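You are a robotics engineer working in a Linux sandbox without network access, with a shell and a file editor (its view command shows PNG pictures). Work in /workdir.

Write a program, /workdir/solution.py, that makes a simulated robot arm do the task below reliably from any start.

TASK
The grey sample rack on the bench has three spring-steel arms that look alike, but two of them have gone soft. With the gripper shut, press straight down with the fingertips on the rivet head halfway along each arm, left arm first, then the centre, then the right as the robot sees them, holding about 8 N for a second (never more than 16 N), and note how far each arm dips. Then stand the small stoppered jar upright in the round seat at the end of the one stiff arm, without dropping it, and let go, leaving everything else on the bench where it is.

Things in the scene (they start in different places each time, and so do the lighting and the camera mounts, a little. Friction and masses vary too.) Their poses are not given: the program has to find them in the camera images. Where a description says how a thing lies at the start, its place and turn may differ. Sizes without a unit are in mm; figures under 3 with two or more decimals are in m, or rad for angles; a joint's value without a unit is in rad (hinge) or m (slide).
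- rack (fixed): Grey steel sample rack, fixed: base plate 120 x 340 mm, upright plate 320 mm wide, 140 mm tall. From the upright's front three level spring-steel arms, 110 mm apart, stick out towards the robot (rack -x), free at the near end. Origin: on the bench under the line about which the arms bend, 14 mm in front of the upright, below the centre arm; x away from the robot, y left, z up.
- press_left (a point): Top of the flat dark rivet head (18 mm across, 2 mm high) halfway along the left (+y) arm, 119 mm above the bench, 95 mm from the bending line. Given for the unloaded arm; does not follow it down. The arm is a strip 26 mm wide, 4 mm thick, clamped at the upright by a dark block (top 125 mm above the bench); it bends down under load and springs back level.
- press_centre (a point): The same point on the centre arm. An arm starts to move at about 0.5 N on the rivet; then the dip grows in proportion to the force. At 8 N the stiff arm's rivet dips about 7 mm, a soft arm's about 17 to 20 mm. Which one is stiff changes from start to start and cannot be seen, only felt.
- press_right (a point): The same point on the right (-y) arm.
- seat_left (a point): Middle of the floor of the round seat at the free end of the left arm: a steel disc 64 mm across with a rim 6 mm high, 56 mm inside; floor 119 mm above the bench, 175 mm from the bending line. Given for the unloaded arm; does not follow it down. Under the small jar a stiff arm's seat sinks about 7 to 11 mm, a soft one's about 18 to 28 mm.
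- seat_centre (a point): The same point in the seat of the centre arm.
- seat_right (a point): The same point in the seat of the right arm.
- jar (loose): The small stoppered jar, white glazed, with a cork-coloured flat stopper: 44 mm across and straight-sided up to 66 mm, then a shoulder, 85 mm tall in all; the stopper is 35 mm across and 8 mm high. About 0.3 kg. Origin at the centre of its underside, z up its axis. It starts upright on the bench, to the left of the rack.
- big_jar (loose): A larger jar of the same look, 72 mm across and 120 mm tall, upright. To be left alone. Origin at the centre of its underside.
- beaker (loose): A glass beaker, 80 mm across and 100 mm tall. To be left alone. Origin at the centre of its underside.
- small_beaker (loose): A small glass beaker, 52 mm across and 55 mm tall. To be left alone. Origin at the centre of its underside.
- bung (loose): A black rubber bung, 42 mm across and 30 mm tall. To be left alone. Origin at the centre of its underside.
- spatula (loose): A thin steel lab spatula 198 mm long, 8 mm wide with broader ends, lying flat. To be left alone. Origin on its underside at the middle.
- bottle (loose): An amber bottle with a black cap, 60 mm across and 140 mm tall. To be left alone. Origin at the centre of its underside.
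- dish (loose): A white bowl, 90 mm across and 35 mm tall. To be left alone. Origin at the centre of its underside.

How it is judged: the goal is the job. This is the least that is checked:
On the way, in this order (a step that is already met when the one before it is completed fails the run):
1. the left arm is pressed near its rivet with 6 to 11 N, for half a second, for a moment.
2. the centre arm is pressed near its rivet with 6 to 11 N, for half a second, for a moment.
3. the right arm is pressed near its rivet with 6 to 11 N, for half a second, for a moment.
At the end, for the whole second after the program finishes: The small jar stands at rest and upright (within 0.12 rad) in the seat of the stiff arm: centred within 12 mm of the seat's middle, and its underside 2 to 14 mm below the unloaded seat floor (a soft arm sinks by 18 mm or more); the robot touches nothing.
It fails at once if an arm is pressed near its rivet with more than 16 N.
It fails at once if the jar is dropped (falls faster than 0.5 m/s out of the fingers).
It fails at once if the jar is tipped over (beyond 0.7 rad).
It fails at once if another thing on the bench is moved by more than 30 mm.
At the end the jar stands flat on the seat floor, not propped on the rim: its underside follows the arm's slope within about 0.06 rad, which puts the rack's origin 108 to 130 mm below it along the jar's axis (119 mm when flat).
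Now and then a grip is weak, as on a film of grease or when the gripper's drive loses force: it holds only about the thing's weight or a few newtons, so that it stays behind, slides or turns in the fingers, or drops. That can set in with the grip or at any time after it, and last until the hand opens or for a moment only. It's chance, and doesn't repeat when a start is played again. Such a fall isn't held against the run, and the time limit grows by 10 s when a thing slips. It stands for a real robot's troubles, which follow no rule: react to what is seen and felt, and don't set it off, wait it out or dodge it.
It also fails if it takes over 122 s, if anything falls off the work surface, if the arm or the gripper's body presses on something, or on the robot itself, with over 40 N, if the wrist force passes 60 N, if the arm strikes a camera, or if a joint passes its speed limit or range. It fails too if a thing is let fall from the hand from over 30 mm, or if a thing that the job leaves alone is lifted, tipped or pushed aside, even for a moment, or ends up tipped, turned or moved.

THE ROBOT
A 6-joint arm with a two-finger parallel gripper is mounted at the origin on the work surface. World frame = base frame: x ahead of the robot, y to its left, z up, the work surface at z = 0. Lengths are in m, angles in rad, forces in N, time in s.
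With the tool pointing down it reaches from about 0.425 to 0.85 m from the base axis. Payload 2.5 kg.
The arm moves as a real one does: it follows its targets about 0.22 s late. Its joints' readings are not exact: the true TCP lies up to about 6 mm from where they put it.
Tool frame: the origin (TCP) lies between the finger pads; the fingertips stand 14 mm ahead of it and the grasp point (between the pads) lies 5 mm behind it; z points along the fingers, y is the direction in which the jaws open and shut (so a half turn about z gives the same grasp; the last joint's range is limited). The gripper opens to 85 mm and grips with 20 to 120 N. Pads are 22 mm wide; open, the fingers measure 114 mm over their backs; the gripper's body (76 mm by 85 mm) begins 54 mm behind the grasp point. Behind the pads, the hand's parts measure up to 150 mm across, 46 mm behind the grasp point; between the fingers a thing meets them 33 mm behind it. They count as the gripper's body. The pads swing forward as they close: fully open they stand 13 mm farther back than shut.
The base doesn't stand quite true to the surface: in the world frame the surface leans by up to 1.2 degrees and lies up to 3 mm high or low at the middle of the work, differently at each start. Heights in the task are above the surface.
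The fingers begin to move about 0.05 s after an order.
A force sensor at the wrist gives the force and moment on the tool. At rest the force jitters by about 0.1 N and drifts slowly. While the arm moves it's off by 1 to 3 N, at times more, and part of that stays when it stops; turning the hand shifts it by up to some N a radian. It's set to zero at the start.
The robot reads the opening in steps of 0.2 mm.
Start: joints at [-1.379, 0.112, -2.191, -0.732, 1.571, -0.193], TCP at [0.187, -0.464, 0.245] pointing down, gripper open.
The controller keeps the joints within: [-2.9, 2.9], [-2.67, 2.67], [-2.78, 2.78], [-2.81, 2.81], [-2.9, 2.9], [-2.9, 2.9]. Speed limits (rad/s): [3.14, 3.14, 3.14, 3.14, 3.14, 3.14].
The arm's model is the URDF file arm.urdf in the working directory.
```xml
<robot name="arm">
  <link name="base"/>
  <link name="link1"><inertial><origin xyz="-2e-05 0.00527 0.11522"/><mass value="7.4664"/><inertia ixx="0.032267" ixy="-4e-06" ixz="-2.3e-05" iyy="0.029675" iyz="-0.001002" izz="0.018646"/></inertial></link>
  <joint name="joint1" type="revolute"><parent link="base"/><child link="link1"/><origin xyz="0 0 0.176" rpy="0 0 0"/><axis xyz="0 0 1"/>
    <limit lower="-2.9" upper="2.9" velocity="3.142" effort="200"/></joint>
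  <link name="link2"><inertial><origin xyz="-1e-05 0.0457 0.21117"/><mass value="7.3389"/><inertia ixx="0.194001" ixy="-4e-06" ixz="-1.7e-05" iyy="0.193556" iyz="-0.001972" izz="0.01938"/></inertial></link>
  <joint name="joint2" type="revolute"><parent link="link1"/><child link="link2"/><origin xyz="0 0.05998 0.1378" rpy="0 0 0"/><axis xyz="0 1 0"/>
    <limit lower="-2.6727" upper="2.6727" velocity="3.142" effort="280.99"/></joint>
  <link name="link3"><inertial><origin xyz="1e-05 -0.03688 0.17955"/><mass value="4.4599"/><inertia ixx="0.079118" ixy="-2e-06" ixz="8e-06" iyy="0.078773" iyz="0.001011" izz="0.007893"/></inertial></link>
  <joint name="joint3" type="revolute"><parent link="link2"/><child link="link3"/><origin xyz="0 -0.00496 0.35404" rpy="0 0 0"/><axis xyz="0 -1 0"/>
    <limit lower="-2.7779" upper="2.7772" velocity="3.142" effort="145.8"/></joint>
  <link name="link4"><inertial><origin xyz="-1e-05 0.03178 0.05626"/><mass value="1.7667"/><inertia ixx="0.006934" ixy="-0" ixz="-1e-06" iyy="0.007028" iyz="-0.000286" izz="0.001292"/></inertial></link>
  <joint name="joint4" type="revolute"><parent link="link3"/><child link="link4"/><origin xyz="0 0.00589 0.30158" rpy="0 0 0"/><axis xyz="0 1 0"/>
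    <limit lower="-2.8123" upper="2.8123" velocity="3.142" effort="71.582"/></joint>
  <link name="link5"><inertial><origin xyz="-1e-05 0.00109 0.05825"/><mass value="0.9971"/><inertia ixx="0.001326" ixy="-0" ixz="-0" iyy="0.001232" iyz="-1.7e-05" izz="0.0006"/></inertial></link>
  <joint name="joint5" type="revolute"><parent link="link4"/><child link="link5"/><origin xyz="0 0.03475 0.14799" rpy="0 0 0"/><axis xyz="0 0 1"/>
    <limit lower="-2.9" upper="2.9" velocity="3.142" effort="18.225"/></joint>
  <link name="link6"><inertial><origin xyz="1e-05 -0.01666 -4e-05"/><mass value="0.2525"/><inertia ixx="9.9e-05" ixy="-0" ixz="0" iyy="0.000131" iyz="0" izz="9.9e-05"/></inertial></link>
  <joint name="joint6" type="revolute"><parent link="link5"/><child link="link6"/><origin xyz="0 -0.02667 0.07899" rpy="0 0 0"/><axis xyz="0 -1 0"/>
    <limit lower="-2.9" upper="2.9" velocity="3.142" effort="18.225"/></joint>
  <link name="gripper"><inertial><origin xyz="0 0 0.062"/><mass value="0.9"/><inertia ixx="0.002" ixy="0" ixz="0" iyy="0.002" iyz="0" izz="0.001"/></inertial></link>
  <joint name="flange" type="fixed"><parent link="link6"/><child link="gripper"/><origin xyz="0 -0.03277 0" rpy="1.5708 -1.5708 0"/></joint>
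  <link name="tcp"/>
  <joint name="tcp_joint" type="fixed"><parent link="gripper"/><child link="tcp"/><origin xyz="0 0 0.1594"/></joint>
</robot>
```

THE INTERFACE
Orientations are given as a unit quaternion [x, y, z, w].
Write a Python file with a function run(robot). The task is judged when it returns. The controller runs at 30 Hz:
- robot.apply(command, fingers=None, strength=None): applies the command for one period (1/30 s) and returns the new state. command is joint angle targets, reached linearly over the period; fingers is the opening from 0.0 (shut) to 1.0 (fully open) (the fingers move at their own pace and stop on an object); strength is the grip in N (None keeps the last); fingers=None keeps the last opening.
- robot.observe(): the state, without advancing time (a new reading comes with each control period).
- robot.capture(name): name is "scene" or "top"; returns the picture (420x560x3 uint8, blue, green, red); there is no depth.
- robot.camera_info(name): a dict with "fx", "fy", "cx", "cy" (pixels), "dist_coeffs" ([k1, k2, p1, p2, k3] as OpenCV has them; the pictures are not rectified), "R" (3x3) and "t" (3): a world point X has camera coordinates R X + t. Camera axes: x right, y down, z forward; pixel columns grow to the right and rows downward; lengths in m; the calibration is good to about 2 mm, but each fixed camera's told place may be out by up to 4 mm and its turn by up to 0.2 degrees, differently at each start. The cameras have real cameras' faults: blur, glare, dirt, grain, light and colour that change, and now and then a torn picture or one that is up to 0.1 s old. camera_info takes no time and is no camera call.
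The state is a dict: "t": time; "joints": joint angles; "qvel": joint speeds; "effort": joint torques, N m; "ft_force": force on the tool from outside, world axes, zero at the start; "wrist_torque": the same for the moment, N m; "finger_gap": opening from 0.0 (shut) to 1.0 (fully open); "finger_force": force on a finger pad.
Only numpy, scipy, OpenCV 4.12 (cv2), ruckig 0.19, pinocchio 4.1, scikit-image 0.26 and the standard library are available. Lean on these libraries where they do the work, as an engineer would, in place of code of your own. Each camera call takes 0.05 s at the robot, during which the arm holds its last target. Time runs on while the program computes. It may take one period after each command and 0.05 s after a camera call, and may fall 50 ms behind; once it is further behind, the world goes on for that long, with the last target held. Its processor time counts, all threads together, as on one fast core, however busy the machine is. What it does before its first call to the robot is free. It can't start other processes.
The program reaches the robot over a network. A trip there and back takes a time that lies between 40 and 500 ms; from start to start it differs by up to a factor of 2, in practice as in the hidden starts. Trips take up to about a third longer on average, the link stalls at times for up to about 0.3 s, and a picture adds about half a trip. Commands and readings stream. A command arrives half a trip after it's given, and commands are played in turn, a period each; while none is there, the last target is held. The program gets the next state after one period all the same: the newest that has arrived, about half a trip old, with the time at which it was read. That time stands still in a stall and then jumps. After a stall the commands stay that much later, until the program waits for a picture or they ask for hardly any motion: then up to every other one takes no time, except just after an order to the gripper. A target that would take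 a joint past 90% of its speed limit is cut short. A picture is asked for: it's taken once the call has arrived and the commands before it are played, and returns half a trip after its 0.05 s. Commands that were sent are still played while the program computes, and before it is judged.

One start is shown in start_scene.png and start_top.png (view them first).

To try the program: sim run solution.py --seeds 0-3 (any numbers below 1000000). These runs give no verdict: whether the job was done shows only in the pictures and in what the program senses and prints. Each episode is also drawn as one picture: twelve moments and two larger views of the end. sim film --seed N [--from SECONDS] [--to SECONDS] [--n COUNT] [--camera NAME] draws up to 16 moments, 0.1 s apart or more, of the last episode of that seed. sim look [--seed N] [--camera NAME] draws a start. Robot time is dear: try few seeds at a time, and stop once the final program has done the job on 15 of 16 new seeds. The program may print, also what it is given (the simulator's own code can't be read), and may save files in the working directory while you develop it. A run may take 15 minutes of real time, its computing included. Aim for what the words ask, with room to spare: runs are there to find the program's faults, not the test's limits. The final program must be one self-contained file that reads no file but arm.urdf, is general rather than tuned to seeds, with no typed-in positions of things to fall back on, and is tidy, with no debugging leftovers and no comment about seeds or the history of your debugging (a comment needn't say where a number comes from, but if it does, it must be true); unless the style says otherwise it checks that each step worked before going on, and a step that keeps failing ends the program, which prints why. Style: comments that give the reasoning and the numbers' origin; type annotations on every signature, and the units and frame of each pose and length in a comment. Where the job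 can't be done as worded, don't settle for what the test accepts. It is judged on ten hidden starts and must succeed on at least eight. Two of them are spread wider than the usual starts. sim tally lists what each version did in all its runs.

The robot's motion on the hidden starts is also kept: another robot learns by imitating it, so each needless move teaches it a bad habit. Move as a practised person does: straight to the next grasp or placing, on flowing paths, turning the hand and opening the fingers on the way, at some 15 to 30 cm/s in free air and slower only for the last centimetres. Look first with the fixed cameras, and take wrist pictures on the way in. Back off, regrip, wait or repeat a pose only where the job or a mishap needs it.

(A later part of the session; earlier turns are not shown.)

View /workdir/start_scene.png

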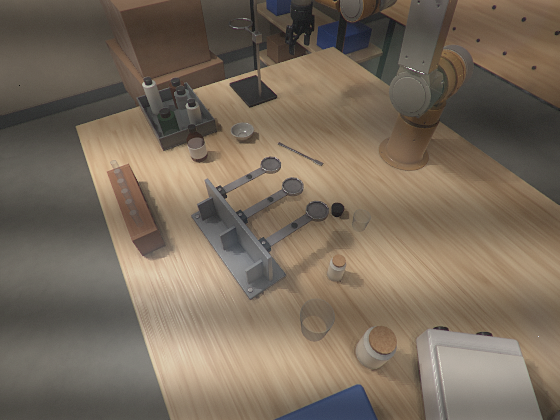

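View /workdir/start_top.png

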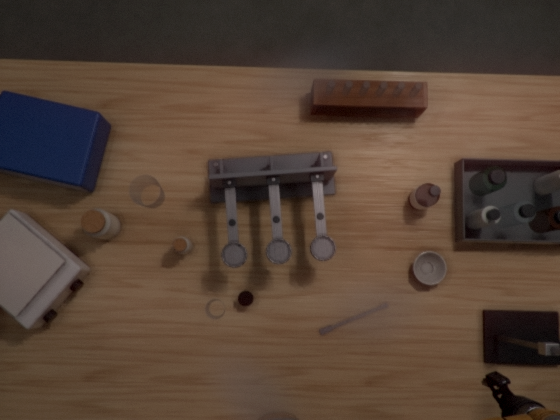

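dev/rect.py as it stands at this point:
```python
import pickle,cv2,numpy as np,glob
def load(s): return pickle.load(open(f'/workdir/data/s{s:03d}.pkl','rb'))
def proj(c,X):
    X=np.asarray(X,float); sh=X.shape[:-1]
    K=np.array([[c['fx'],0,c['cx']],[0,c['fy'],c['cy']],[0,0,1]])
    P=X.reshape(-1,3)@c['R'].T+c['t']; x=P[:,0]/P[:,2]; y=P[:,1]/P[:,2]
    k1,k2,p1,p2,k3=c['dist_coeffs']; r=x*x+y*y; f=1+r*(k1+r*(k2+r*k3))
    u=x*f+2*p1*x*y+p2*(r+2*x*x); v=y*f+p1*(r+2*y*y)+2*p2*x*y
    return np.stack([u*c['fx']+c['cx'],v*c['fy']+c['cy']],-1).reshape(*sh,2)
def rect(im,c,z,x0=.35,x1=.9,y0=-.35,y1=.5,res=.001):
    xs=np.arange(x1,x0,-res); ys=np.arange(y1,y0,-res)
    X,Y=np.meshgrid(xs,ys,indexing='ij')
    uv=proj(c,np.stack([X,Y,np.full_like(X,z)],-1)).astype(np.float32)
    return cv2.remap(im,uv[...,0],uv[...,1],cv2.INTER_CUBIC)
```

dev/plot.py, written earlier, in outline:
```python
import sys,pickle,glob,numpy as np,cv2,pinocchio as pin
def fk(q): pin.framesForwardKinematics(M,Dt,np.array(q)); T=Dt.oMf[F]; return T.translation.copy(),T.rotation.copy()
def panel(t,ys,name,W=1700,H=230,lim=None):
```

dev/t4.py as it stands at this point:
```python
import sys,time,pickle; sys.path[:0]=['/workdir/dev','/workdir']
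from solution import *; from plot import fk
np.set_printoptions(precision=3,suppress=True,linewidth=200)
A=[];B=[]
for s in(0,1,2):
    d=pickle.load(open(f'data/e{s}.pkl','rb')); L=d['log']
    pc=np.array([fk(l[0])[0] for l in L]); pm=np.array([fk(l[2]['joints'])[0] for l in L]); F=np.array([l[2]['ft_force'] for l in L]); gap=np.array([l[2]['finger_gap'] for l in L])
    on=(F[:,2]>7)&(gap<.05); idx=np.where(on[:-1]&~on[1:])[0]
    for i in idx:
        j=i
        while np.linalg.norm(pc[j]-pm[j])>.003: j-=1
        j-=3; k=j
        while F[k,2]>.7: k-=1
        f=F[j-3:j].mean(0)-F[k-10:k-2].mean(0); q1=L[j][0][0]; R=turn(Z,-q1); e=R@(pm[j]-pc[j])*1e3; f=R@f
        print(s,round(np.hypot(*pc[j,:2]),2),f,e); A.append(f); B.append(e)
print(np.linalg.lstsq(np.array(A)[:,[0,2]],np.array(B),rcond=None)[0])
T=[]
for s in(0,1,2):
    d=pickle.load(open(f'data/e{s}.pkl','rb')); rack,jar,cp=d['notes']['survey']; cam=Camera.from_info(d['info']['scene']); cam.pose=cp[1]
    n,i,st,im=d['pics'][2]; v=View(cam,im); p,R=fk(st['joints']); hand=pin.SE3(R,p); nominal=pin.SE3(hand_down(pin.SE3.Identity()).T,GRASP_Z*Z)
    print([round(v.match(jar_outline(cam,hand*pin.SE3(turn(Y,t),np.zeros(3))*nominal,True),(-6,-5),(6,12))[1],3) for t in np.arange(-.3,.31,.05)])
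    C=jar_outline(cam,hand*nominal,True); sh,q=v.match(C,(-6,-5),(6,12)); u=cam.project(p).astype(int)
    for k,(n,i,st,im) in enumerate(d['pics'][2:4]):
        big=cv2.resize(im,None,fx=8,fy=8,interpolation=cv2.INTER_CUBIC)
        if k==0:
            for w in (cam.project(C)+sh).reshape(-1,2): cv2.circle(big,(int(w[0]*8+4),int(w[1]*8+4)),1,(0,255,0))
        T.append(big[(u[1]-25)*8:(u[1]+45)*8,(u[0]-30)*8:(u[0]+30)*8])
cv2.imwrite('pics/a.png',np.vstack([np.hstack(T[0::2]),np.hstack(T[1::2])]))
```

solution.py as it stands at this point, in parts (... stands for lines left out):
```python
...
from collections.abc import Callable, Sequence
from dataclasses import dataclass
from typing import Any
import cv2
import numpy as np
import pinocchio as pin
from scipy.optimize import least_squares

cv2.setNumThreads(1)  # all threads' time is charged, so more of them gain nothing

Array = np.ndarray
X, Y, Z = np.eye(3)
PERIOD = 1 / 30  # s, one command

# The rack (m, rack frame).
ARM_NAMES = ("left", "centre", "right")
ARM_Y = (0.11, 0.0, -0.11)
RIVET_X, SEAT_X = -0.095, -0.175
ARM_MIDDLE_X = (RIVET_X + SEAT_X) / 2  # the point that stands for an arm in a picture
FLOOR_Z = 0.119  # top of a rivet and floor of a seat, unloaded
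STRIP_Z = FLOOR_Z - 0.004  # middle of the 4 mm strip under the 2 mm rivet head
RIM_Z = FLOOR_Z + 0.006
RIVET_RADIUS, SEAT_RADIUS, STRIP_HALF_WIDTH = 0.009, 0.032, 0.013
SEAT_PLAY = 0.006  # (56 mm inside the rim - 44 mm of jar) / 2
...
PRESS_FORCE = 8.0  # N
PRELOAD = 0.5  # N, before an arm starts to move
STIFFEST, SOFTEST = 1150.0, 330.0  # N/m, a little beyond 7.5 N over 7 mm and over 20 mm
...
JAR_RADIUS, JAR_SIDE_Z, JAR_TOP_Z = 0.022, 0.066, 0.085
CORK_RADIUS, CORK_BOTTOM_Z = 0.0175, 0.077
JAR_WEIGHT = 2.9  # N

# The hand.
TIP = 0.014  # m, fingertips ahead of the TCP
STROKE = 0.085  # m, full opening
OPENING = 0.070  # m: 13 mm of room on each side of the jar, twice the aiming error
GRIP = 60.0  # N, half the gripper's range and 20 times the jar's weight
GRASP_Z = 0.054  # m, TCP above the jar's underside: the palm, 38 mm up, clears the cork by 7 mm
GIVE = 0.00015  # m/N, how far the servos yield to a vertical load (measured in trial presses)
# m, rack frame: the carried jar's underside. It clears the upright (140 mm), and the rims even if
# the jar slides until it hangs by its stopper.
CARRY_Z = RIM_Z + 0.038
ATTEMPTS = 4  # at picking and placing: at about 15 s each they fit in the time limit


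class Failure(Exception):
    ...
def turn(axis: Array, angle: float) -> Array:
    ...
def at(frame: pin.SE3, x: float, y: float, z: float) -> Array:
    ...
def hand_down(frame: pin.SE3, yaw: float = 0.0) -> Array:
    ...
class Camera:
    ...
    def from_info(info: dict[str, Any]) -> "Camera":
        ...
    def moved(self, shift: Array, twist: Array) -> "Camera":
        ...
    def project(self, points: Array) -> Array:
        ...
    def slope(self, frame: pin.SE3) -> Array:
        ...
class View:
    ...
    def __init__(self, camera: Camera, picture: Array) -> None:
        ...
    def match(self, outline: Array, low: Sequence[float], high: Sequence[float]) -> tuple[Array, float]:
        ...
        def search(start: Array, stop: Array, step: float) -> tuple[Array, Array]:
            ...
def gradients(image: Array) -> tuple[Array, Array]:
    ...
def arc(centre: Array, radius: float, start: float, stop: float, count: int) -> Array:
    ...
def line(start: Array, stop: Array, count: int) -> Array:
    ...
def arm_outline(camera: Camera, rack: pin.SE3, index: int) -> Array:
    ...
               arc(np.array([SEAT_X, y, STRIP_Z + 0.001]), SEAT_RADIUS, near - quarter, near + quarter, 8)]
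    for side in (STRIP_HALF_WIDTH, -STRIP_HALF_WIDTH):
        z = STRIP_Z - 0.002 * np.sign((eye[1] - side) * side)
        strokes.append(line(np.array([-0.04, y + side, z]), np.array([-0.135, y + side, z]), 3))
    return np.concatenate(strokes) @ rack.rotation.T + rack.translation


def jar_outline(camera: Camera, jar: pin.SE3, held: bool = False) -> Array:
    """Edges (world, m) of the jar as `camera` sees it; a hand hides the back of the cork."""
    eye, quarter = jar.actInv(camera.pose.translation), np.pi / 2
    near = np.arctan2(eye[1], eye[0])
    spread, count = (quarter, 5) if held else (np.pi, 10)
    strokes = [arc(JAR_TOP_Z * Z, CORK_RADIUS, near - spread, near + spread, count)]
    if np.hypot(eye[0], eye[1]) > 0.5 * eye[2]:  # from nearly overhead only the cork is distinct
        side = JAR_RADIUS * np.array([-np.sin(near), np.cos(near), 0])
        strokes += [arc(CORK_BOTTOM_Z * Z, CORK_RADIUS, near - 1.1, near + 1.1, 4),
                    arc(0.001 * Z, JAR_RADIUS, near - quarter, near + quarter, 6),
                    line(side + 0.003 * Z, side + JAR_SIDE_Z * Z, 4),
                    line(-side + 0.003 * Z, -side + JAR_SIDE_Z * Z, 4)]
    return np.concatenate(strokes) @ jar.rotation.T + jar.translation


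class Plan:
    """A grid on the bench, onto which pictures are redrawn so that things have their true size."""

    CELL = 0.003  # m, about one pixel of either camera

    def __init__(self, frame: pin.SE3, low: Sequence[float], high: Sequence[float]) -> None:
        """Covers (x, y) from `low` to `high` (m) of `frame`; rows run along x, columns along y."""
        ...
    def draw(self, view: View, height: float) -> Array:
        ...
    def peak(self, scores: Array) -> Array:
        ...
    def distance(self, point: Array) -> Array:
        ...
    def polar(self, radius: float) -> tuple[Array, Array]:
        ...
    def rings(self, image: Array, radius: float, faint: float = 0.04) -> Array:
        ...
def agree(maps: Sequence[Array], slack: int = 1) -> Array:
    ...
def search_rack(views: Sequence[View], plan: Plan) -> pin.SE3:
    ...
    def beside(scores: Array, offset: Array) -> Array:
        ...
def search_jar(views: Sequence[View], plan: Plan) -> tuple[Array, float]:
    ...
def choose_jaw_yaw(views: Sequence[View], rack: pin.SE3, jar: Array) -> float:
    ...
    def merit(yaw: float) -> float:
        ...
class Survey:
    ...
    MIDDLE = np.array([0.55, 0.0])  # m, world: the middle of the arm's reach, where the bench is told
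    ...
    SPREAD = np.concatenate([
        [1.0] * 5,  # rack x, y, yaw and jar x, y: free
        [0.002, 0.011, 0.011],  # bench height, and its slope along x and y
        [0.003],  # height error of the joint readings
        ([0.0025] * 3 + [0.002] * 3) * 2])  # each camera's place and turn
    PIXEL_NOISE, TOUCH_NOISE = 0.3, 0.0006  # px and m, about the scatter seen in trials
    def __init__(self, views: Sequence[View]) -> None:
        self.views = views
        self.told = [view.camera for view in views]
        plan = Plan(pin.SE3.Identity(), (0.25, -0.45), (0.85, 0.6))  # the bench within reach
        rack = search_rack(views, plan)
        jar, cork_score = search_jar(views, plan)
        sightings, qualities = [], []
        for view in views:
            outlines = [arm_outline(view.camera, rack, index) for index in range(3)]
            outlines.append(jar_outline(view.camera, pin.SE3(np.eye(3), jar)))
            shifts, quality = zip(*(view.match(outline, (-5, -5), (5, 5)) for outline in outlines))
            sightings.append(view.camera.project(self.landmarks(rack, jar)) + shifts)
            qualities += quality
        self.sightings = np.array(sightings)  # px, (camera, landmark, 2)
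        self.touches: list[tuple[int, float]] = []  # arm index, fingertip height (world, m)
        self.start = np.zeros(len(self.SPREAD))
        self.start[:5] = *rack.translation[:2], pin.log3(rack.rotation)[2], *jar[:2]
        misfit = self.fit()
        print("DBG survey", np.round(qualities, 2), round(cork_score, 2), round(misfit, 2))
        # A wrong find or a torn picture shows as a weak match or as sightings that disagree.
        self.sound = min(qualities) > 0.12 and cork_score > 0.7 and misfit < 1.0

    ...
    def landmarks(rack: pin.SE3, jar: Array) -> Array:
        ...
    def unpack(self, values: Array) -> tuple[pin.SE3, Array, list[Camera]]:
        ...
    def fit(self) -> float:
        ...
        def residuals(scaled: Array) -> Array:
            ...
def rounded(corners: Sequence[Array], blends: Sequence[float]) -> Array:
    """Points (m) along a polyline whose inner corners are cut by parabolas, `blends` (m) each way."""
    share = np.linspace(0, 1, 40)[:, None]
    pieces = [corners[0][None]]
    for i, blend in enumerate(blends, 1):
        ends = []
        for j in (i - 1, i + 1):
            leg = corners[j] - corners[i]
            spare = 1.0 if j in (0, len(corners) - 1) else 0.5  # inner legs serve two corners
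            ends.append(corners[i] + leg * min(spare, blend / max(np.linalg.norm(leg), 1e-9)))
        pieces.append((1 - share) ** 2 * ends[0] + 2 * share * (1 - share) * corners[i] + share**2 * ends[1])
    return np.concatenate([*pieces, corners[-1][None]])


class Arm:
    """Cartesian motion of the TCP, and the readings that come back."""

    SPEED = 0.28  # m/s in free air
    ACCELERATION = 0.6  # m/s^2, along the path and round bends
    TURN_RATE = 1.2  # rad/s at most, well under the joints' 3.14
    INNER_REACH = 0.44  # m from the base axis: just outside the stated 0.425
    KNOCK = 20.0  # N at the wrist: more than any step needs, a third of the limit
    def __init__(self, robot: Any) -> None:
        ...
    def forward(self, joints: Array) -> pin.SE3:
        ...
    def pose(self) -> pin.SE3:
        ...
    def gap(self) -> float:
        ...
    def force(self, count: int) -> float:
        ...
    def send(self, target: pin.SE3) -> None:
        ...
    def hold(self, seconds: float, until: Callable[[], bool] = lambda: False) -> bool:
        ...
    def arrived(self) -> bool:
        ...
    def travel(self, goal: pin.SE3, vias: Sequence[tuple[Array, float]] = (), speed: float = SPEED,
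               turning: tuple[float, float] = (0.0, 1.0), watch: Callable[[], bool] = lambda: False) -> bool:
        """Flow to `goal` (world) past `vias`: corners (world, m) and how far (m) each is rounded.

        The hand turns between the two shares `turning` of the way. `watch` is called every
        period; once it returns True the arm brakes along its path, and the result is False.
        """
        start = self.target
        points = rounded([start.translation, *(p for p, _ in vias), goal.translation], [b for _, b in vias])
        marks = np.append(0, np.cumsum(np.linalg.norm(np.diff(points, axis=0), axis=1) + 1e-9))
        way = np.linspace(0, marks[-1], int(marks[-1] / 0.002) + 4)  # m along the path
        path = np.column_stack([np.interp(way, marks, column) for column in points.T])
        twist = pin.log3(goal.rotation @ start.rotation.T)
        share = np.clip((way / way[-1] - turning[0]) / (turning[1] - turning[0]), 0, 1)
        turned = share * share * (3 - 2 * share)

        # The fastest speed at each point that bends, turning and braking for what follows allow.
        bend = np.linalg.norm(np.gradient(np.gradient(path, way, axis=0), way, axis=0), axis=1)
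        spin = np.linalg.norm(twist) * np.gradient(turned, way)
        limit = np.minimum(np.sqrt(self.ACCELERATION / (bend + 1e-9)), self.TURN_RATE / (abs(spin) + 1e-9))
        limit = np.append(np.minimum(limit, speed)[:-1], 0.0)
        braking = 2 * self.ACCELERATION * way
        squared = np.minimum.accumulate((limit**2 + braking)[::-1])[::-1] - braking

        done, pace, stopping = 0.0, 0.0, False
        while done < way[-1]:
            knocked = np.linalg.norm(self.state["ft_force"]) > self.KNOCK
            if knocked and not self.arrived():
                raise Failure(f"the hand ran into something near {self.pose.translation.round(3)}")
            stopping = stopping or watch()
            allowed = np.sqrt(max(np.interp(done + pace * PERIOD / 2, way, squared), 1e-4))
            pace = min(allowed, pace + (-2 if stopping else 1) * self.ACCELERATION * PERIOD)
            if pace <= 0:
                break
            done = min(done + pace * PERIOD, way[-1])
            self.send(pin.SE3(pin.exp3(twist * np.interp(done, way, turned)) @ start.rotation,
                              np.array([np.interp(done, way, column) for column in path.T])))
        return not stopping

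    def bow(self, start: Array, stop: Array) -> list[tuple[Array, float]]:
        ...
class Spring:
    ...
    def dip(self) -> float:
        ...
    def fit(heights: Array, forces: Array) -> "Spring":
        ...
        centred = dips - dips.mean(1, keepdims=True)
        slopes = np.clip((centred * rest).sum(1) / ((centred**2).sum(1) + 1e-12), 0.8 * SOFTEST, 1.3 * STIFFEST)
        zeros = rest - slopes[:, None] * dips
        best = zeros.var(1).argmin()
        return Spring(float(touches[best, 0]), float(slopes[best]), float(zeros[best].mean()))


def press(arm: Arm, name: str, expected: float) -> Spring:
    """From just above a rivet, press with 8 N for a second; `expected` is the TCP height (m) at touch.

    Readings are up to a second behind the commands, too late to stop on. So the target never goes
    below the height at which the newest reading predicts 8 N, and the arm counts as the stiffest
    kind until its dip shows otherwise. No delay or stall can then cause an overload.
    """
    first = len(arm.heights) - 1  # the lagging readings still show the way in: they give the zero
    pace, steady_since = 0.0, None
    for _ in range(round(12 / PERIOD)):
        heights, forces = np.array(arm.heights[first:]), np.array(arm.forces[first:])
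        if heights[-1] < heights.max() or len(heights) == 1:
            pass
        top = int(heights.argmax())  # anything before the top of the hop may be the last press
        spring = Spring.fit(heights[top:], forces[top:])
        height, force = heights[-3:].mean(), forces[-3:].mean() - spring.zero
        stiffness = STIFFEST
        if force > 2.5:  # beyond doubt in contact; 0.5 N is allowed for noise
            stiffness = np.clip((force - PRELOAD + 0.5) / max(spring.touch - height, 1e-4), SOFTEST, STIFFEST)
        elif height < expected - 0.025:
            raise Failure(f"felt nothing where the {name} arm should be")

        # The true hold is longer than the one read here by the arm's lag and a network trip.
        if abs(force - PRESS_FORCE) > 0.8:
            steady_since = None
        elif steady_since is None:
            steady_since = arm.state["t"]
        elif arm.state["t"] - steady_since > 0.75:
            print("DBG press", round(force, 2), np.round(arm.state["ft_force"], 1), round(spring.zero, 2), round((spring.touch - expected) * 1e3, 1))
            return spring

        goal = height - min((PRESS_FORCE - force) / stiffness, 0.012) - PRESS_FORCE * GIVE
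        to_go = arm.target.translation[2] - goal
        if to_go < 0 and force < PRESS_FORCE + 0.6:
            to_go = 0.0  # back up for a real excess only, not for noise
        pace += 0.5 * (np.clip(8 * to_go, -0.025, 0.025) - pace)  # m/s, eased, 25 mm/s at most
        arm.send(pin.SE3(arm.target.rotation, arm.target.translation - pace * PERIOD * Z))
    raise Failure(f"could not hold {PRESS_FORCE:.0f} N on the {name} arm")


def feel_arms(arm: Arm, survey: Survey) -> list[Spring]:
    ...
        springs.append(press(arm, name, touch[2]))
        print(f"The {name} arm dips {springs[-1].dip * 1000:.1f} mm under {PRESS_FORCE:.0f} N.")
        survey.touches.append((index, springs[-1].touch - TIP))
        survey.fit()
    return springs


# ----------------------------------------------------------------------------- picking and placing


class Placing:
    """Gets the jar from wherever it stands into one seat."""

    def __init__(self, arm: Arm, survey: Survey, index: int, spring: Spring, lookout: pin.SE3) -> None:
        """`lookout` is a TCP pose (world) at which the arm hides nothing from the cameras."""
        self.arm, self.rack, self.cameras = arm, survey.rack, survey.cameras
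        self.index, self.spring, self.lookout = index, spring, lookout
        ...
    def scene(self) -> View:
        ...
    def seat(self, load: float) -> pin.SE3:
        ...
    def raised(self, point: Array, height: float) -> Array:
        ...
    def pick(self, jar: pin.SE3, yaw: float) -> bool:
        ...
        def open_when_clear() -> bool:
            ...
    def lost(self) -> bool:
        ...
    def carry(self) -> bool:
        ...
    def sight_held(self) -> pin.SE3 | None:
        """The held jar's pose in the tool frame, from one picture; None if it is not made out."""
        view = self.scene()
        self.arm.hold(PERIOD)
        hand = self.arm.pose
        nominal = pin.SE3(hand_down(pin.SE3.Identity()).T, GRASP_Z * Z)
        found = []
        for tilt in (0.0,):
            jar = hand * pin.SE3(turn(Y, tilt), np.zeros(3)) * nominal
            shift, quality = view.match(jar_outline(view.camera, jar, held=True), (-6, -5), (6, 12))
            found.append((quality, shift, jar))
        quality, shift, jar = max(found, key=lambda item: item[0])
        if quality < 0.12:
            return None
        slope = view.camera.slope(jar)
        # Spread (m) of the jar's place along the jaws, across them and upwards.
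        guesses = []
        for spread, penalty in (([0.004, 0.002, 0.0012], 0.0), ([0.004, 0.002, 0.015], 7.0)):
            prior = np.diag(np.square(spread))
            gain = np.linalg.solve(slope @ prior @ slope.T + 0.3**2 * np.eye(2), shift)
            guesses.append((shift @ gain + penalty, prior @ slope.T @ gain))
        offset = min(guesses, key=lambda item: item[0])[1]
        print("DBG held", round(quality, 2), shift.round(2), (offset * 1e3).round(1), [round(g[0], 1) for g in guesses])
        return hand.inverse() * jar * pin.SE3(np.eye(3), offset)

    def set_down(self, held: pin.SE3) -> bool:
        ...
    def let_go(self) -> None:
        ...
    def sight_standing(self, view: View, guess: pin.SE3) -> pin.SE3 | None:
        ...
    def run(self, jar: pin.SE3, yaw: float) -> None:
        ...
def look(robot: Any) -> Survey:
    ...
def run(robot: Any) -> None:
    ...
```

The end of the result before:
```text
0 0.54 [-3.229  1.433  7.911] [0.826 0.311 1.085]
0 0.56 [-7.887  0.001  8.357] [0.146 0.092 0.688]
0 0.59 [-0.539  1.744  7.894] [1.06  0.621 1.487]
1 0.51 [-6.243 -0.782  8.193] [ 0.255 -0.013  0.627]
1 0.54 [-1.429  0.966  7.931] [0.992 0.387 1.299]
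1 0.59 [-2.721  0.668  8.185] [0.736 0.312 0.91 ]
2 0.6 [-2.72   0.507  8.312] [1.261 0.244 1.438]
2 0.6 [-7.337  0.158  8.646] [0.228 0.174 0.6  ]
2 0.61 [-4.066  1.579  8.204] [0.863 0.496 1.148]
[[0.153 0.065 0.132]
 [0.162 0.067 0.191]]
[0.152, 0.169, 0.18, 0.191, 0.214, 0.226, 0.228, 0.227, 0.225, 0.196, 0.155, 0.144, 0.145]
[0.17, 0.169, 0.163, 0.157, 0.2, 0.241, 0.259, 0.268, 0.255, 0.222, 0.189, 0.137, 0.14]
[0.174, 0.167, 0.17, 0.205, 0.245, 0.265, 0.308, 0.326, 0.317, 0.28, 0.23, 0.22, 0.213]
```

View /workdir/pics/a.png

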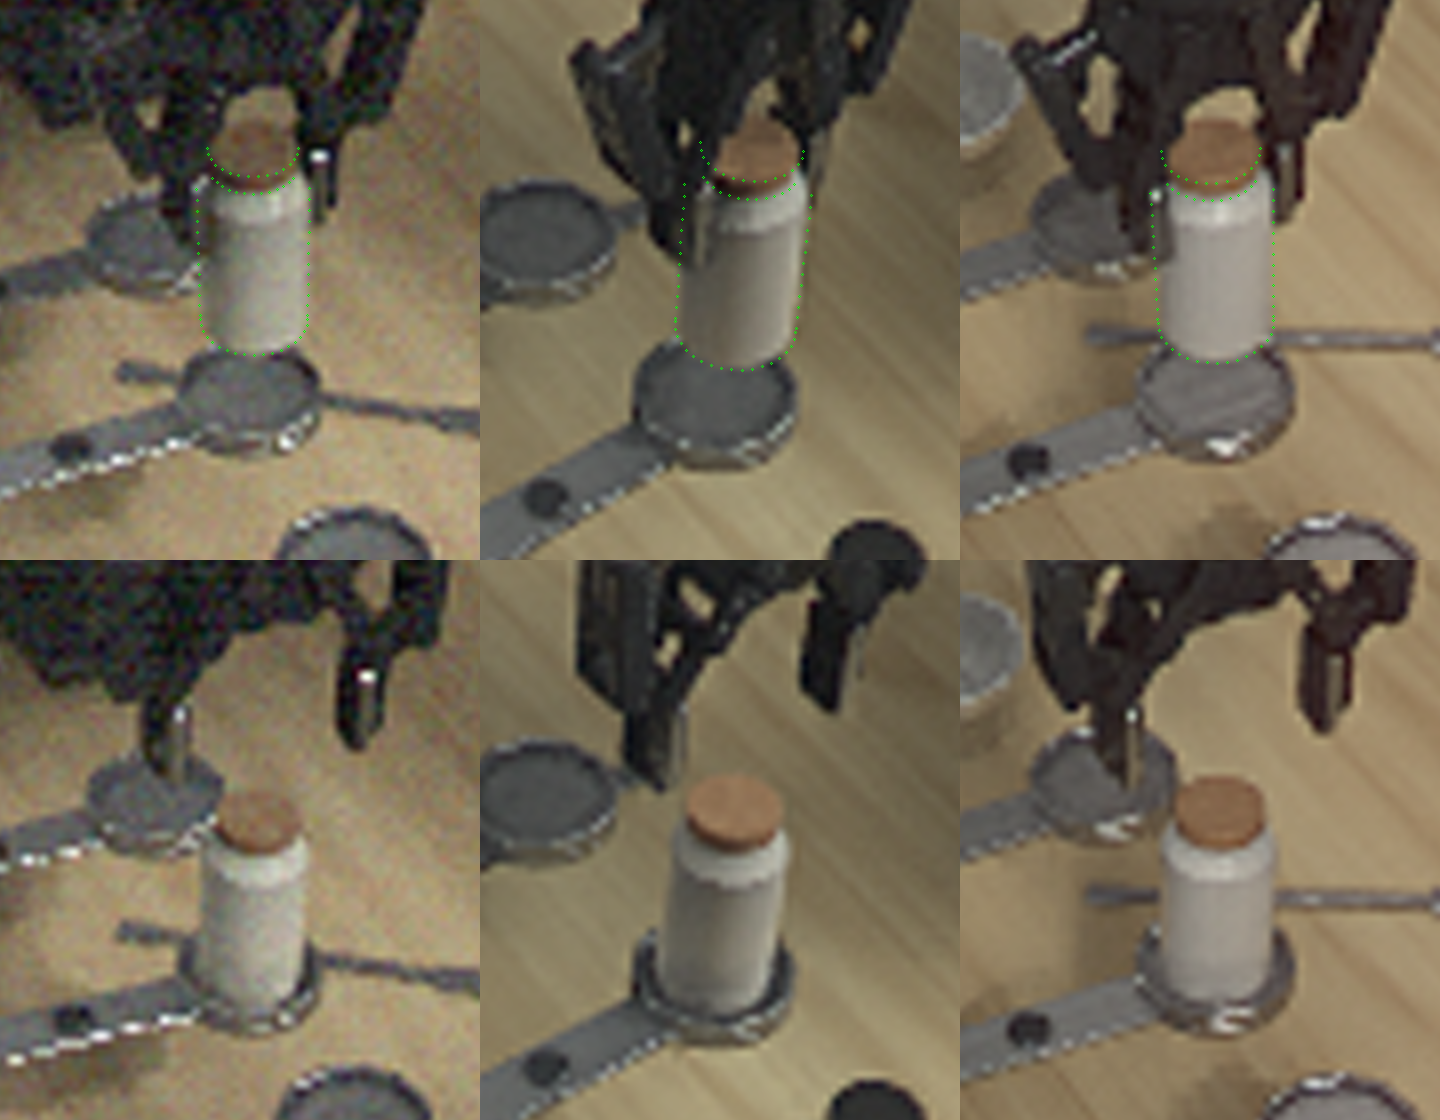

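```bash
cd /workdir; cat > dev/t5.py <<'E'
import sys,time,pickle,io,contextlib; sys.path[:0]=['/workdir/dev','/workdir']
from solution import *; from rect import load
np.set_printoptions(precision=2,suppress=True,linewidth=200)
rng=np.random.default_rng(0); G=[];TQ=[];FQ=[];TT=[]
def red(v,j,sh):
    eye=j.actInv(v.camera.pose.translation); e=eye*[1,1,0]/np.hypot(*eye[:2])
    P=np.array([j.act(JAR_TOP_Z*Z),j.act(e*.021+.067*Z)]); u=(v.camera.project(P)+sh).astype(np.float32)
    a,b=[cv2.getRectSubPix(v.tones[...,1]+.5*v.tones[...,2],(3,3),tuple(map(float,w))).mean() for w in u]; return a-b
for s in range(20):
    d=load(s)
    with contextlib.redirect_stdout(io.StringIO()): S=Survey([View(Camera.from_info(d['info'][n]),d[n][0]) for n in('top','scene')])
    v=S.views[1]; j=pin.SE3(S.rack.rotation,S.jar); C=jar_outline(v.camera,j); sh,q=v.match(C,(-6,-6),(6,6)); TQ.append((q,red(v,j,sh)))
    up=v.camera.slope(j)[:,2]; row=[]
    for sl in(np.s_[[0,1,8,9]],np.s_[3:7],np.s_[10:14],np.s_[15:19]):
        c=C[sl]; px=v.camera.project(c); mid=(px[:,1:]+px[:,:-1])/2; al=np.diff(px,axis=1); nm=al[...,::-1]*[1,-1]/np.linalg.norm(al,axis=-1,keepdims=True)
        zs=np.arange(-6,6.1,.25)*1e-3; sc=[]
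        for z in zs:
            w=(mid+sh+up*z).astype(np.float32); a=sum(cv2.remap(g,w,None,cv2.INTER_CUBIC)*nm[...,i,None] for i,g in enumerate(v.gradients)); sc.append(np.linalg.norm(a.mean(1),axis=-1).mean())
        row.append(zs[np.argmax(sc)]*1e3)
    G.append(row)
    for k in range(23):
        p=at(S.rack,SEAT_X,ARM_Y[k],.11) if k<3 else np.r_[rng.uniform(.35,.7),rng.uniform(-.3,.45),0]
        if np.linalg.norm(p-S.jar)<.04: continue
        j=pin.SE3(np.eye(3),p); sh,q=v.match(jar_outline(v.camera,j),(-6,-6),(6,6)); FQ.append((q,red(v,j,sh),k))
print('far cork, near cork, cork bottom, base (mm up)',np.median(G,0),np.std(G,0)); print(np.array(G).T)
print(np.array(TQ).T); FQ=np.array(FQ); print('false top q',FQ[np.argsort(-FQ[:,0])[:14]].T); F2=FQ[FQ[:,0]>.12]; print(F2[np.argsort(-F2[:,1])[:10]].T)
E
python dev/t5.py
```

```text
Traceback (most recent call last):
  File "/workdir/dev/t5.py", line 18, in <module>
    w=(mid+sh+up*z).astype(np.float32); a=sum(cv2.remap(g,w,None,cv2.INTER_CUBIC)*nm[...,i,None] for i,g in enumerate(v.gradients)); sc.append(np.linalg.norm(a.mean(1),axis=-1).mean())
                                          ~~~^^^^^^^^^^^^^^^^^^^^^^^^^^^^^^^^^^^^^^^^^^^^^^^^^^^^^^^^^^^^^^^^^^^^^^^^^^^^^^^^^^^^^^
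  File "/workdir/dev/t5.py", line 18, in <genexpr>
    w=(mid+sh+up*z).astype(np.float32); a=sum(cv2.remap(g,w,None,cv2.INTER_CUBIC)*nm[...,i,None] for i,g in enumerate(v.gradients)); sc.append(np.linalg.norm(a.mean(1),axis=-1).mean())
                                              ~~~~~~~~~^^^^^^^^^^^^^^^^^^^^^^^^^^
cv2.error: OpenCV(4.12.0) /io/opencv/modules/imgproc/src/imgwarp.cpp:1703: error: (-215:Assertion failed) !_map1.empty() in function 'remap'
```

```bash
cd /workdir; python - <<'E'
s=open('solution.py').read()
s=s.replace("    if np.hypot(eye[0], eye[1]) > 0.5 * eye[2]:  # from nearly overhead only the cork is distinct","    if camera.pose.rotation[2, 2] > -0.95:  # to a camera that looks straight down only the cork is distinct")
open('solution.py','w').write(s)
E
python dev/t5.py
```

```text
far cork, near cork, cork bottom, base (mm up) [-0.75 -6.    1.75  0.88] [1.32 1.7  1.86 2.37]
[[ 1.75 -4.25 -1.    1.25 -0.75 -0.75 -2.75  1.   -1.5  -1.5  -1.75 -0.25 -0.5  -1.25  0.25 -0.25 -1.   -0.25  0.25 -0.75]
 [-6.   -2.   -6.   -5.75 -6.   -6.   -6.   -5.5  -6.   -6.   -6.   -6.   -5.5  -6.   -6.   -6.    1.   -6.   -6.   -6.  ]
 [ 3.   -1.5   1.75  3.5   0.75  0.   -2.75  3.5   0.75  0.75 -0.25  2.    3.5   1.75  2.25  1.5   6.    1.5   1.75  1.75]
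 [ 1.5   5.    3.25  2.5  -3.   -1.    5.    0.    0.5   1.    0.5   2.25  1.75  3.5   6.    0.   -2.   -0.25 -1.75  0.75]]
[[0.3  0.32 0.36 0.34 0.29 0.27 0.24 0.35 0.31 0.35 0.34 0.31 0.34 0.36 0.29 0.33 0.26 0.34 0.31 0.34]
 [0.57 0.68 0.88 0.77 0.56 0.69 0.52 0.66 0.65 0.69 0.62 0.63 0.73 0.75 0.83 0.65 0.37 0.64 0.63 0.56]]
false top q [[ 0.25  0.24  0.23  0.23  0.23  0.23  0.23  0.22  0.22  0.22  0.21  0.21  0.21  0.2 ]
 [ 0.67  0.8  -0.45 -0.13  0.32  0.48 -0.45  0.09  0.67  0.25 -0.45 -0.73  0.09 -0.8 ]
 [ 8.    6.   10.    3.    9.    3.   22.    5.   18.   21.   11.   12.    7.   15.  ]]
[[ 0.24  0.13  0.15  0.14  0.12  0.22  0.12  0.25  0.15  0.12]
 [ 0.8   0.72  0.69  0.68  0.68  0.67  0.67  0.67  0.67  0.67]
 [ 6.    2.    1.    2.    2.   18.   18.    8.   19.    0.  ]]
```

```bash
cd /workdir; python - <<'E'
s=open('solution.py').read()
a=s.index("def jar_outline"); b=s.index("class Plan:")
s=s[:a]+'''def jar_outline(camera: Camera, jar: pin.SE3) -> Array:
    """Edges (world, m) of the jar as `camera` sees it: the cork's and the body's silhouettes."""
    if camera.pose.rotation[2, 2] < -0.95:  # looking straight down, only the cork is distinct
        strokes = [arc(JAR_TOP_Z * Z, CORK_RADIUS, 0, 2 * np.pi, 10)]
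    else:
        eye, quarter = jar.actInv(camera.pose.translation), np.pi / 2
        near = np.arctan2(eye[1], eye[0])
        side = JAR_RADIUS * np.array([-np.sin(near), np.cos(near), 0])
        strokes = [arc(JAR_TOP_Z * Z, CORK_RADIUS, near + quarter, near + 3 * quarter, 5),
                   arc(CORK_BOTTOM_Z * Z, CORK_RADIUS, near - quarter, near + quarter, 5),
                   arc(0.001 * Z, JAR_RADIUS, near - quarter, near + quarter, 6),
                   line(side + 0.003 * Z, side + JAR_SIDE_Z * Z, 4),
                   line(-side + 0.003 * Z, -side + JAR_SIDE_Z * Z, 4)]
    return np.concatenate(strokes) @ jar.rotation.T + jar.translation


'''+s[b:]
s=s.replace(", held=True","")
open('solution.py','w').write(s)
E
sed -i 's/for sl in(np.s_\[\[0,1,8,9\]\],np.s_\[3:7\],np.s_\[10:14\],np.s_\[15:19\])/for sl in(np.s_[1:4],np.s_[6:9],np.s_[11:15])/' dev/t5.py; sed -i 's/nominal,True)/nominal)/g' dev/t4.py; python dev/t5.py; python dev/t4.py | tail -3
cat > dev/t6.py <<'E'
import sys,time,pickle,io,contextlib; sys.path[:0]=['/workdir/dev','/workdir']
from solution import *; from plot import fk
np.set_printoptions(precision=2,suppress=True,linewidth=200)
for s in(0,1,2):
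    d=pickle.load(open(f'data/e{s}.pkl','rb')); rack,jar,cp=d['notes']['survey']; cam=Camera.from_info(d['info']['scene']); cam.pose=cp[1]
    n,i,st,im=d['pics'][2]; v=View(cam,im); p,R=fk(st['joints']); hand=pin.SE3(R,p); nominal=pin.SE3(hand_down(pin.SE3.Identity()).T,GRASP_Z*Z)
    print(v.match(jar_outline(cam,hand*nominal),(-6,-5),(6,12)))
E
python dev/t6.py
```

```text
far cork, near cork, cork bottom, base (mm up) [-1.38  0.5   0.  ] [1.14 1.36 2.49]
[[ 0.   -5.   -2.5  -1.25 -1.5  -1.   -3.75 -0.75 -1.25 -1.5  -1.5  -1.5  -1.25 -2.75 -2.   -1.   -0.25 -1.   -0.75 -1.5 ]
 [ 1.   -2.5  -0.25  0.75  0.   -0.75 -4.    1.75  0.75  0.5  -0.25  0.75  2.5   0.25 -0.5   0.5   0.25  0.5   1.    0.75]
 [-1.25  4.    1.25  0.   -3.5  -1.25  4.   -1.5   0.25  0.75  0.    6.    1.    1.75  5.25 -1.   -1.75 -1.   -2.25  0.  ]]
[[0.3  0.31 0.36 0.34 0.27 0.27 0.24 0.34 0.3  0.36 0.33 0.29 0.33 0.35 0.29 0.33 0.24 0.33 0.31 0.34]
 [0.59 0.69 0.9  0.79 0.57 0.69 0.53 0.66 0.65 0.7  0.62 0.64 0.73 0.76 0.85 0.65 0.37 0.65 0.64 0.57]]
false top q [[ 0.26  0.23  0.23  0.23  0.22  0.22  0.21  0.21  0.21  0.2   0.2   0.19  0.19  0.19]
 [ 0.23 -0.13 -0.44  0.25 -0.45  0.66  0.08  0.18 -0.8   0.67 -0.46  0.66  0.01 -0.  ]
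 [ 9.    3.   22.   21.   10.    8.    7.    4.   15.   18.   11.   19.   22.   11.  ]]
[[ 0.19  0.14  0.16  0.2   0.16  0.22  0.19  0.15  0.17  0.12]
 [ 0.8   0.69  0.67  0.67  0.67  0.66  0.66  0.64  0.62  0.61]
 [ 6.    1.    0.   18.    1.    8.   19.    0.    0.    2.  ]]
[0.155, 0.168, 0.183, 0.207, 0.223, 0.234, 0.231, 0.224, 0.213, 0.182, 0.152, 0.148, 0.152]
[0.117, 0.142, 0.155, 0.179, 0.222, 0.243, 0.243, 0.251, 0.248, 0.223, 0.196, 0.164, 0.15]
[0.173, 0.181, 0.192, 0.234, 0.268, 0.293, 0.301, 0.301, 0.281, 0.252, 0.218, 0.227, 0.225]
(array([0.83, 0.42]), 0.2306283761487199)
(array([1.5 , 1.17]), 0.2427232496359487)
(array([0.58, 0.92]), 0.3005075217660145)
```

```bash
cd /workdir; python - <<'E'
s=open('solution.py').read()
def rep(a,b):
    global s
    assert s.count(a)==1,a
    s=s.replace(a,b)
rep('''GIVE = 0.00015  # m/N, how far the servos yield to a vertical load (measured in trial presses)
''','''# m/N: an upward load makes the servos yield upwards, and outwards from the base (from trial presses).
GIVE_UP, GIVE_OUT = 0.00019, 0.00017
''')
rep('''            knocked = np.linalg.norm(self.state["ft_force"]) > self.KNOCK
            if knocked and not self.arrived():
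''','''            if np.linalg.norm(self.state["ft_force"]) > self.KNOCK:
''')
rep("KNOCK = 20.0  # N at the wrist: more than any step needs, a third of the limit","KNOCK = 25.0  # N at the wrist: twice what any step needs, well under the limit of 60")
rep('''        plan = Plan(pin.SE3.Identity(), (0.25, -0.45), (0.85, 0.6))  # the bench within reach
        rack = search_rack(views, plan)
        jar, cork_score = search_jar(views, plan)
''','''        world = pin.SE3.Identity()
        rack = search_rack(views, Plan(world, *WITHIN_REACH))
        left_of_rack = (WITHIN_REACH[0][0], rack.translation[1] + ARM_Y[0])
        jar, cork_score = search_jar(views, Plan(world, left_of_rack, WITHIN_REACH[1]))
''')
rep('''PERIOD = 1 / 30  # s, one command
''','''PERIOD = 1 / 30  # s, one command
CAMERAS = ("top", "scene")
WITHIN_REACH = ((0.2, -0.5), (0.85, 0.65))  # m, world: (x, y) corners of the bench that is searched
''')
a=s.index("def press("); b=s.index("# ----------------------------------------------------------------------------- picking")
s=s[:a]+'''def press(arm: Arm, name: str, highest: float) -> Spring:
    """From just above a rivet, press with 8 N for a second.

    `highest` is the greatest TCP height (world, m) at which the fingertips could meet the rivet.
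    Readings are up to a second behind the commands, too late to stop on. So the target never goes
    below the height at which the newest reading predicts 8 N, and the arm counts as the stiffest
    kind until its dip shows otherwise. No delay or stall can then cause an overload.
    """
    first = len(arm.heights) - 1  # the lagging readings still show the way in, and give the zero
    outwards = np.append(arm.target.translation[:2], 0) / np.hypot(*arm.target.translation[:2])
    pace, steady_since = 0.0, None
    for _ in range(round(12 / PERIOD)):  # four times as long as a press takes
        top = first + int(np.argmax(arm.heights[first:]))  # before the hop's top is the last press
        spring = Spring.fit(np.array(arm.heights[top:]), np.array(arm.forces[top:]))
        height, force = np.mean(arm.heights[-3:]), arm.force(3) - spring.zero
        target = arm.target.translation.copy()

        if force > 2.5 and height < highest:  # in contact, beyond the sensor's noise
            # The preload is left in the force, which errs towards stiff while the dip is small.
            stiffness = np.clip(force / max(spring.touch - height, 1e-4), SOFTEST, STIFFEST)
            goal = height - min((PRESS_FORCE - force) / stiffness, 0.012)
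            # Offset the servos' outward give under the load now commanded, or the tips drag on
            # the rivet with nearly as much force as they press with.
            load = (force / stiffness + height - target[2]) / (1 / stiffness + GIVE_UP)
            drag = (arm.pose.translation - target) @ outwards - GIVE_OUT * np.clip(load, 0, PRESS_FORCE)
            target += 0.25 * drag * outwards
        elif height > highest - 0.03:
            goal = min(height + force / STIFFEST, highest) - PRESS_FORCE / STIFFEST
        else:
            raise Failure(f"felt nothing where the {name} arm should be")

        if abs(force - PRESS_FORCE) > 0.8:
            steady_since = None
        elif steady_since is None:
            steady_since = arm.state["t"]
        elif arm.state["t"] - steady_since > 0.75:  # the arm's lag and a trip make up the second
            print("DBG press", round(force, 2), np.round(arm.state["ft_force"], 1), round(spring.zero, 2), round((spring.touch - highest) * 1e3, 1))
            return spring

        to_go = target[2] - (goal - PRESS_FORCE * GIVE_UP)
        if to_go < 0 and force < PRESS_FORCE + 0.6:
            to_go = 0.0  # back up for a real excess only, not for noise
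        # 16 mm/s covers the 8 mm that the target may lead by in a typical delay, so it seldom waits.
        pace += 0.5 * (np.clip(6 * to_go, -0.016, 0.016) - pace)
        arm.send(pin.SE3(arm.target.rotation, target - pace * PERIOD * Z))
    raise Failure(f"could not hold {PRESS_FORCE:.0f} N on the {name} arm")


def feel_arms(arm: Arm, survey: Survey) -> list[Spring]:
    """Press the three rivets, left to right; ends with the fingers still on the last."""
    arm.opening = 0.0
    springs: list[Spring] = []
    for index, name in enumerate(ARM_NAMES):
        touch = at(survey.rack, RIVET_X, ARM_Y[index], FLOOR_Z + TIP)  # world, m: the TCP at touch
        here = arm.target.translation
        if index == 0:
            doubt = 0.009  # m: bench and joint readings may be off by 3 and 6 mm
            above = touch + 0.06 * Z
            vias = [*arm.bow(here, above), (above, 0.05)]
        else:
            doubt = 0.003  # m: after a touch only the lean remains, 1.2 deg over 110 mm
            lifted = np.append(here[:2], springs[-1].touch + 0.028)
            vias = [(lifted, 0.026), (touch + 0.028 * Z, 0.023)]
        # The jaws shut along the strip: the tips are narrow that way and stay on a tilting rivet.
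        arm.travel(pin.SE3(hand_down(survey.rack), touch + (doubt + 0.002) * Z), vias, turning=(0.0, 0.85))
        springs.append(press(arm, name, touch[2] + doubt))
        print(f"The {name} arm dips {springs[-1].dip * 1000:.1f} mm under {PRESS_FORCE:.0f} N.")
        survey.touches.append((index, springs[-1].touch - TIP))
        survey.fit()
    return springs


'''+s[b:]
a=s.index("class Placing:")
s=s[:a]+'''class Mishap(Exception):
    """One try at picking and placing went wrong; the message says how."""


class Placing:
    """Gets the jar from wherever it stands into one seat."""

    SEEN = 0.18  # match quality: in trial pictures the jar gave over 0.22, an empty seat up to 0.16
    CLEARER = 0.02  # gain in match quality that shows a tilt; noise gave up to 0.01

    def __init__(self, arm: Arm, survey: Survey, index: int, spring: Spring, lookout: pin.SE3) -> None:
        """`lookout` is a TCP pose (world) at which the arm hides nothing from the cameras."""
        self.arm, self.rack, self.cameras = arm, survey.rack, dict(zip(CAMERAS, survey.cameras))
        self.index, self.spring, self.lookout = index, spring, lookout
        self.up = self.rack.rotation[:, 2]
        self.empty = 0.0  # N, the wrist's upward force with nothing in the hand
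        self.weight = JAR_WEIGHT  # N

    def view(self, name: str) -> View:
        return View(self.cameras[name], self.arm.robot.capture(name))

    def seat(self, load: float) -> pin.SE3:
        """The seat's floor (world) under `load` (N): the arm turns about its bending line."""
        at_rivet = max(load * SEAT_X / RIVET_X - PRELOAD, 0.0)
        bend = pin.SE3(turn(Y, at_rivet / self.spring.stiffness / RIVET_X), STRIP_Z * Z)
        return self.rack * bend * moved(np.array([SEAT_X, ARM_Y[self.index], FLOOR_Z - STRIP_Z]))

    def height(self, point: Array) -> float:
        """How far (m) a world point is above the bench."""
        return float(self.rack.actInv(point)[2])

    def raised(self, point: Array, height: float) -> Array:
        """The world point (m) over `point` at `height` (m) above the bench."""
        return point + (height - self.height(point)) * self.up

    def lost(self) -> bool:
        """Whether the fingers have closed to well under the stopper's width."""
        return self.arm.gap < 0.02

    def reach(self, jar: pin.SE3, yaw: float) -> None:
        """Bring the open hand round the jar (world), the jaws `yaw` (rad) from the jar's x."""
        arm = self.arm
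        grasp = pin.SE3(hand_down(jar, yaw), at(jar, 0, 0, GRASP_Z))
        here = arm.target.translation
        # The tips cross 20 mm above the tallest things (140 mm), and are in line before the cork.
        level = max(0.16, self.height(at(jar, 0, 0, JAR_TOP_Z)) + 0.01) + TIP
        above = self.raised(grasp.translation, level)
        blend = min(0.055, level - self.height(grasp.translation) - 0.045)
        vias = [*arm.bow(here, above), (above, blend)]
        if self.height(here) < level - 0.01:
            vias.insert(0, (self.raised(here, level), 0.035))

        def open_when_clear() -> bool:
            if self.height(arm.target.translation) > level - 0.01:
                arm.opening = OPENING
            return False

        arm.travel(grasp, vias, turning=(0.1, 0.75), watch=open_when_clear)
        arm.hold(0.2)  # the arm lags its targets by 0.22 s, the fingers by only 0.05 s

    def grip(self, jar: pin.SE3) -> pin.SE3:
        """Close on the jar (world); returns its pose in the tool frame."""
        arm = self.arm
        for _ in range(3):
            arm.opening = 0.0
            arm.hold(2.0, until=lambda: arm.gap < OPENING - 0.003)
            self.empty = float(np.median(arm.forces[-8:]))  # the pads have not touched yet
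            arm.hold(1.0, until=lambda: arm.state["finger_force"] > 0.7 * GRIP or self.lost())
            arm.hold(3 * PERIOD)
            print("DBG grip", round(arm.gap * 1e3, 1), round(arm.state["finger_force"], 1), round(self.empty, 2))
            if abs(arm.gap - 2 * JAR_RADIUS) > 0.006:
                raise Mishap(f"the fingers closed to {arm.gap * 1000:.0f} mm, not on the jar's side")
            if arm.state["finger_force"] > 0.5 * GRIP:
                held = arm.pose.inverse() * jar
                held.translation[1] = 0.0  # the jaws centre the jar
                return held
            print("The grip is weak; gripping again.")
            self.open()
        raise Failure("the gripper does not grip firmly")

    def open(self) -> None:
        self.arm.opening = OPENING
        if not self.arm.hold(2.5, until=lambda: self.arm.gap > 2 * JAR_RADIUS + 0.004):
            raise Failure("the gripper does not open")

    def carry(self) -> None:
        """Lift the jar and bring it to rest above the seat."""
        arm = self.arm
        hover = pin.SE3(hand_down(self.rack), at(self.rack, SEAT_X, ARM_Y[self.index], CARRY_Z + GRASP_Z))
        lifted = self.raised(arm.target.translation, CARRY_Z + GRASP_Z)
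        vias = [(lifted, 0.04), *arm.bow(lifted, hover.translation)]
        if arm.travel(hover, vias, turning=(0.35, 1.0), watch=self.lost):
            arm.hold(2.0, until=lambda: arm.arrived() or self.lost())
        if self.lost():
            raise Mishap("the jar left the fingers on the way")

    def sight_held(self, held: pin.SE3) -> pin.SE3:
        """Correct the jar's pose in the tool frame, `held`, so that it tallies with a picture.

        Jar and seat are then seen by the same camera in the same spot, so its errors and the
        arm's cancel. One picture cannot tell lower from nearer; the expected spreads settle that.
        """
        # m, along the jaws, across them and upwards. Across the jaws the jar keeps its place when
        # gripped, so only what changes between bench and seat is left. The second row is for a
        # jar that has slid; its handicap of 9 asks for three standard deviations of evidence.
        cases = (([0.004, 0.002, 0.0012], 0.0), ([0.004, 0.002, 0.02], 9.0))
        for _ in range(3):
            view = self.view("scene")
            self.arm.hold(PERIOD)
            hand = self.arm.pose
            found = []
            for tilt in np.arange(-6, 7) * 0.06:  # rad: it can only turn about the line between the pads
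                jar = hand * pin.SE3(turn(Y, tilt), np.zeros(3)) * held
                shift, quality = view.match(jar_outline(view.camera, jar), (-6, -5), (6, 12))  # slides go down
                found.append((quality - self.CLEARER * (tilt != 0), tilt, shift, jar))
            quality, tilt, shift, jar = max(found, key=lambda item: item[0])
            slope, guesses = view.camera.slope(jar), []
            for spread, handicap in cases:
                prior = np.diag(np.square(spread))
                gain = np.linalg.solve(slope @ prior @ slope.T + Survey.PIXEL_NOISE**2 * np.eye(2), shift)
                guesses.append((shift @ gain + handicap, prior @ slope.T @ gain))
            surprise, offset = min(guesses, key=lambda item: item[0])
            print("DBG held", round(quality, 2), tilt, shift.round(2), (offset * 1e3).round(1), [round(float(g[0]), 1) for g in guesses], (held.translation * 1e3).round(1))
            if self.lost():
                raise Mishap("the jar left the fingers above the seat")
            if quality > 0.15 and surprise < 25:
                return hand.inverse() * jar * moved(offset)
        print("The held jar is not clear in the pictures; going by where it was gripped.")
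        return held

    def set_down(self, held: pin.SE3) -> None:
        """Lower the jar (`held`, tool frame), tilted as the arm will be, until the seat bears it."""
        arm = self.arm
        carrying = arm.force(6)
        # The sensor's offset shifts on the way, so its word on the weight is kept within 15 %.
        self.weight = float(np.clip(self.empty - carrying, 0.85 * JAR_WEIGHT, 1.15 * JAR_WEIGHT))
        seat = self.seat(self.weight)
        final = seat * held.inverse()
        over_rim = final.translation + (RIM_Z + 0.004 - self.height(seat.translation)) * self.up
        if arm.travel(pin.SE3(final.rotation, over_rim), [(over_rim + 0.012 * self.up, 0.01)],
                      speed=0.12, end_speed=0.03, watch=self.lost):
            arm.travel(final, speed=0.03, watch=self.lost)
        # The seat gives 3 mm to the newton, so going to the predicted depth without waiting for
        # the force is gentle. Within 1.2 N of the weight, letting go moves it by under 4 mm.
        seat_stiffness = self.spring.stiffness * (RIVET_X / SEAT_X) ** 2
        for _ in range(4):
            arm.hold(2.0, until=arm.arrived)
            arm.hold(3 * PERIOD)
            if self.lost():
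                raise Mishap("the jar left the fingers at the seat")
            lack = self.weight - (arm.force(4) - carrying)
            print("DBG down", round(self.empty - carrying, 2), round((FLOOR_Z - self.height(seat.translation)) * 1e3, 1), round(lack, 2))
            if -2.0 < lack < 1.2:
                return
            depth = np.clip(lack / seat_stiffness, -0.015, 0.008)
            arm.travel(pin.SE3(final.rotation, arm.target.translation - depth * self.up), speed=0.03)
        raise Failure("the seat does not take the jar's weight")

    def let_go(self) -> None:
        """Open the hand and, if it is low, draw it back until the tips clear a seated jar."""
        self.open()
        low = CARRY_Z + GRASP_Z - self.height(self.arm.target.translation)
        if low > 0.005:
            self.arm.travel(self.arm.target * moved(-(low + 0.012) * Z))
            self.arm.hold(0.2)  # the arm's lag: a picture is taken as soon as the commands are played

    def sight_standing(self, view: View, place: pin.SE3) -> tuple[pin.SE3, float]:
        """The best pose (world) of a jar standing flat within some 20 mm of `place`, and its quality."""
        shift, quality = view.match(jar_outline(view.camera, place), (-6, -6), (6, 6))
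        offset = np.linalg.solve(view.camera.slope(place)[:, :2], shift)
        print("DBG standing", round(quality, 2), (offset * 1e3).round(1))
        return place * moved(np.append(offset, 0)), quality

    def sight_seated(self, view: View) -> tuple[pin.SE3, float]:
        """Like sight_standing at the seat, but the jar may also be propped on the rim."""
        seat = self.seat(self.weight)
        found = [self.sight_standing(view, seat)]
        rim = RIM_Z - FLOOR_Z
        for bearing in np.arange(8) * np.pi / 4:
            side = turn(Z, bearing) @ X
            jar = seat * pin.SE3(turn(np.cross(side, Z), rim / (2 * JAR_RADIUS)),
                                 (SEAT_PLAY + 0.003) * side + rim / 2 * Z)
            _, quality = view.match(jar_outline(view.camera, jar), (-0.5, -0.5), (0.5, 0.5), typical=view.typical)
            found.append((jar, quality - self.CLEARER))
        print("DBG propped", np.round([f[1] for f in found], 3))
        return max(found, key=lambda item: item[1])

    def find(self, last: pin.SE3) -> tuple[pin.SE3, float]:
        """Where the jar stands now (world), and the jaw yaw (rad) for it; it last stood at `last`."""
        raise NotImplementedError
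'''
open('solution.py','w').write(s)
E
```

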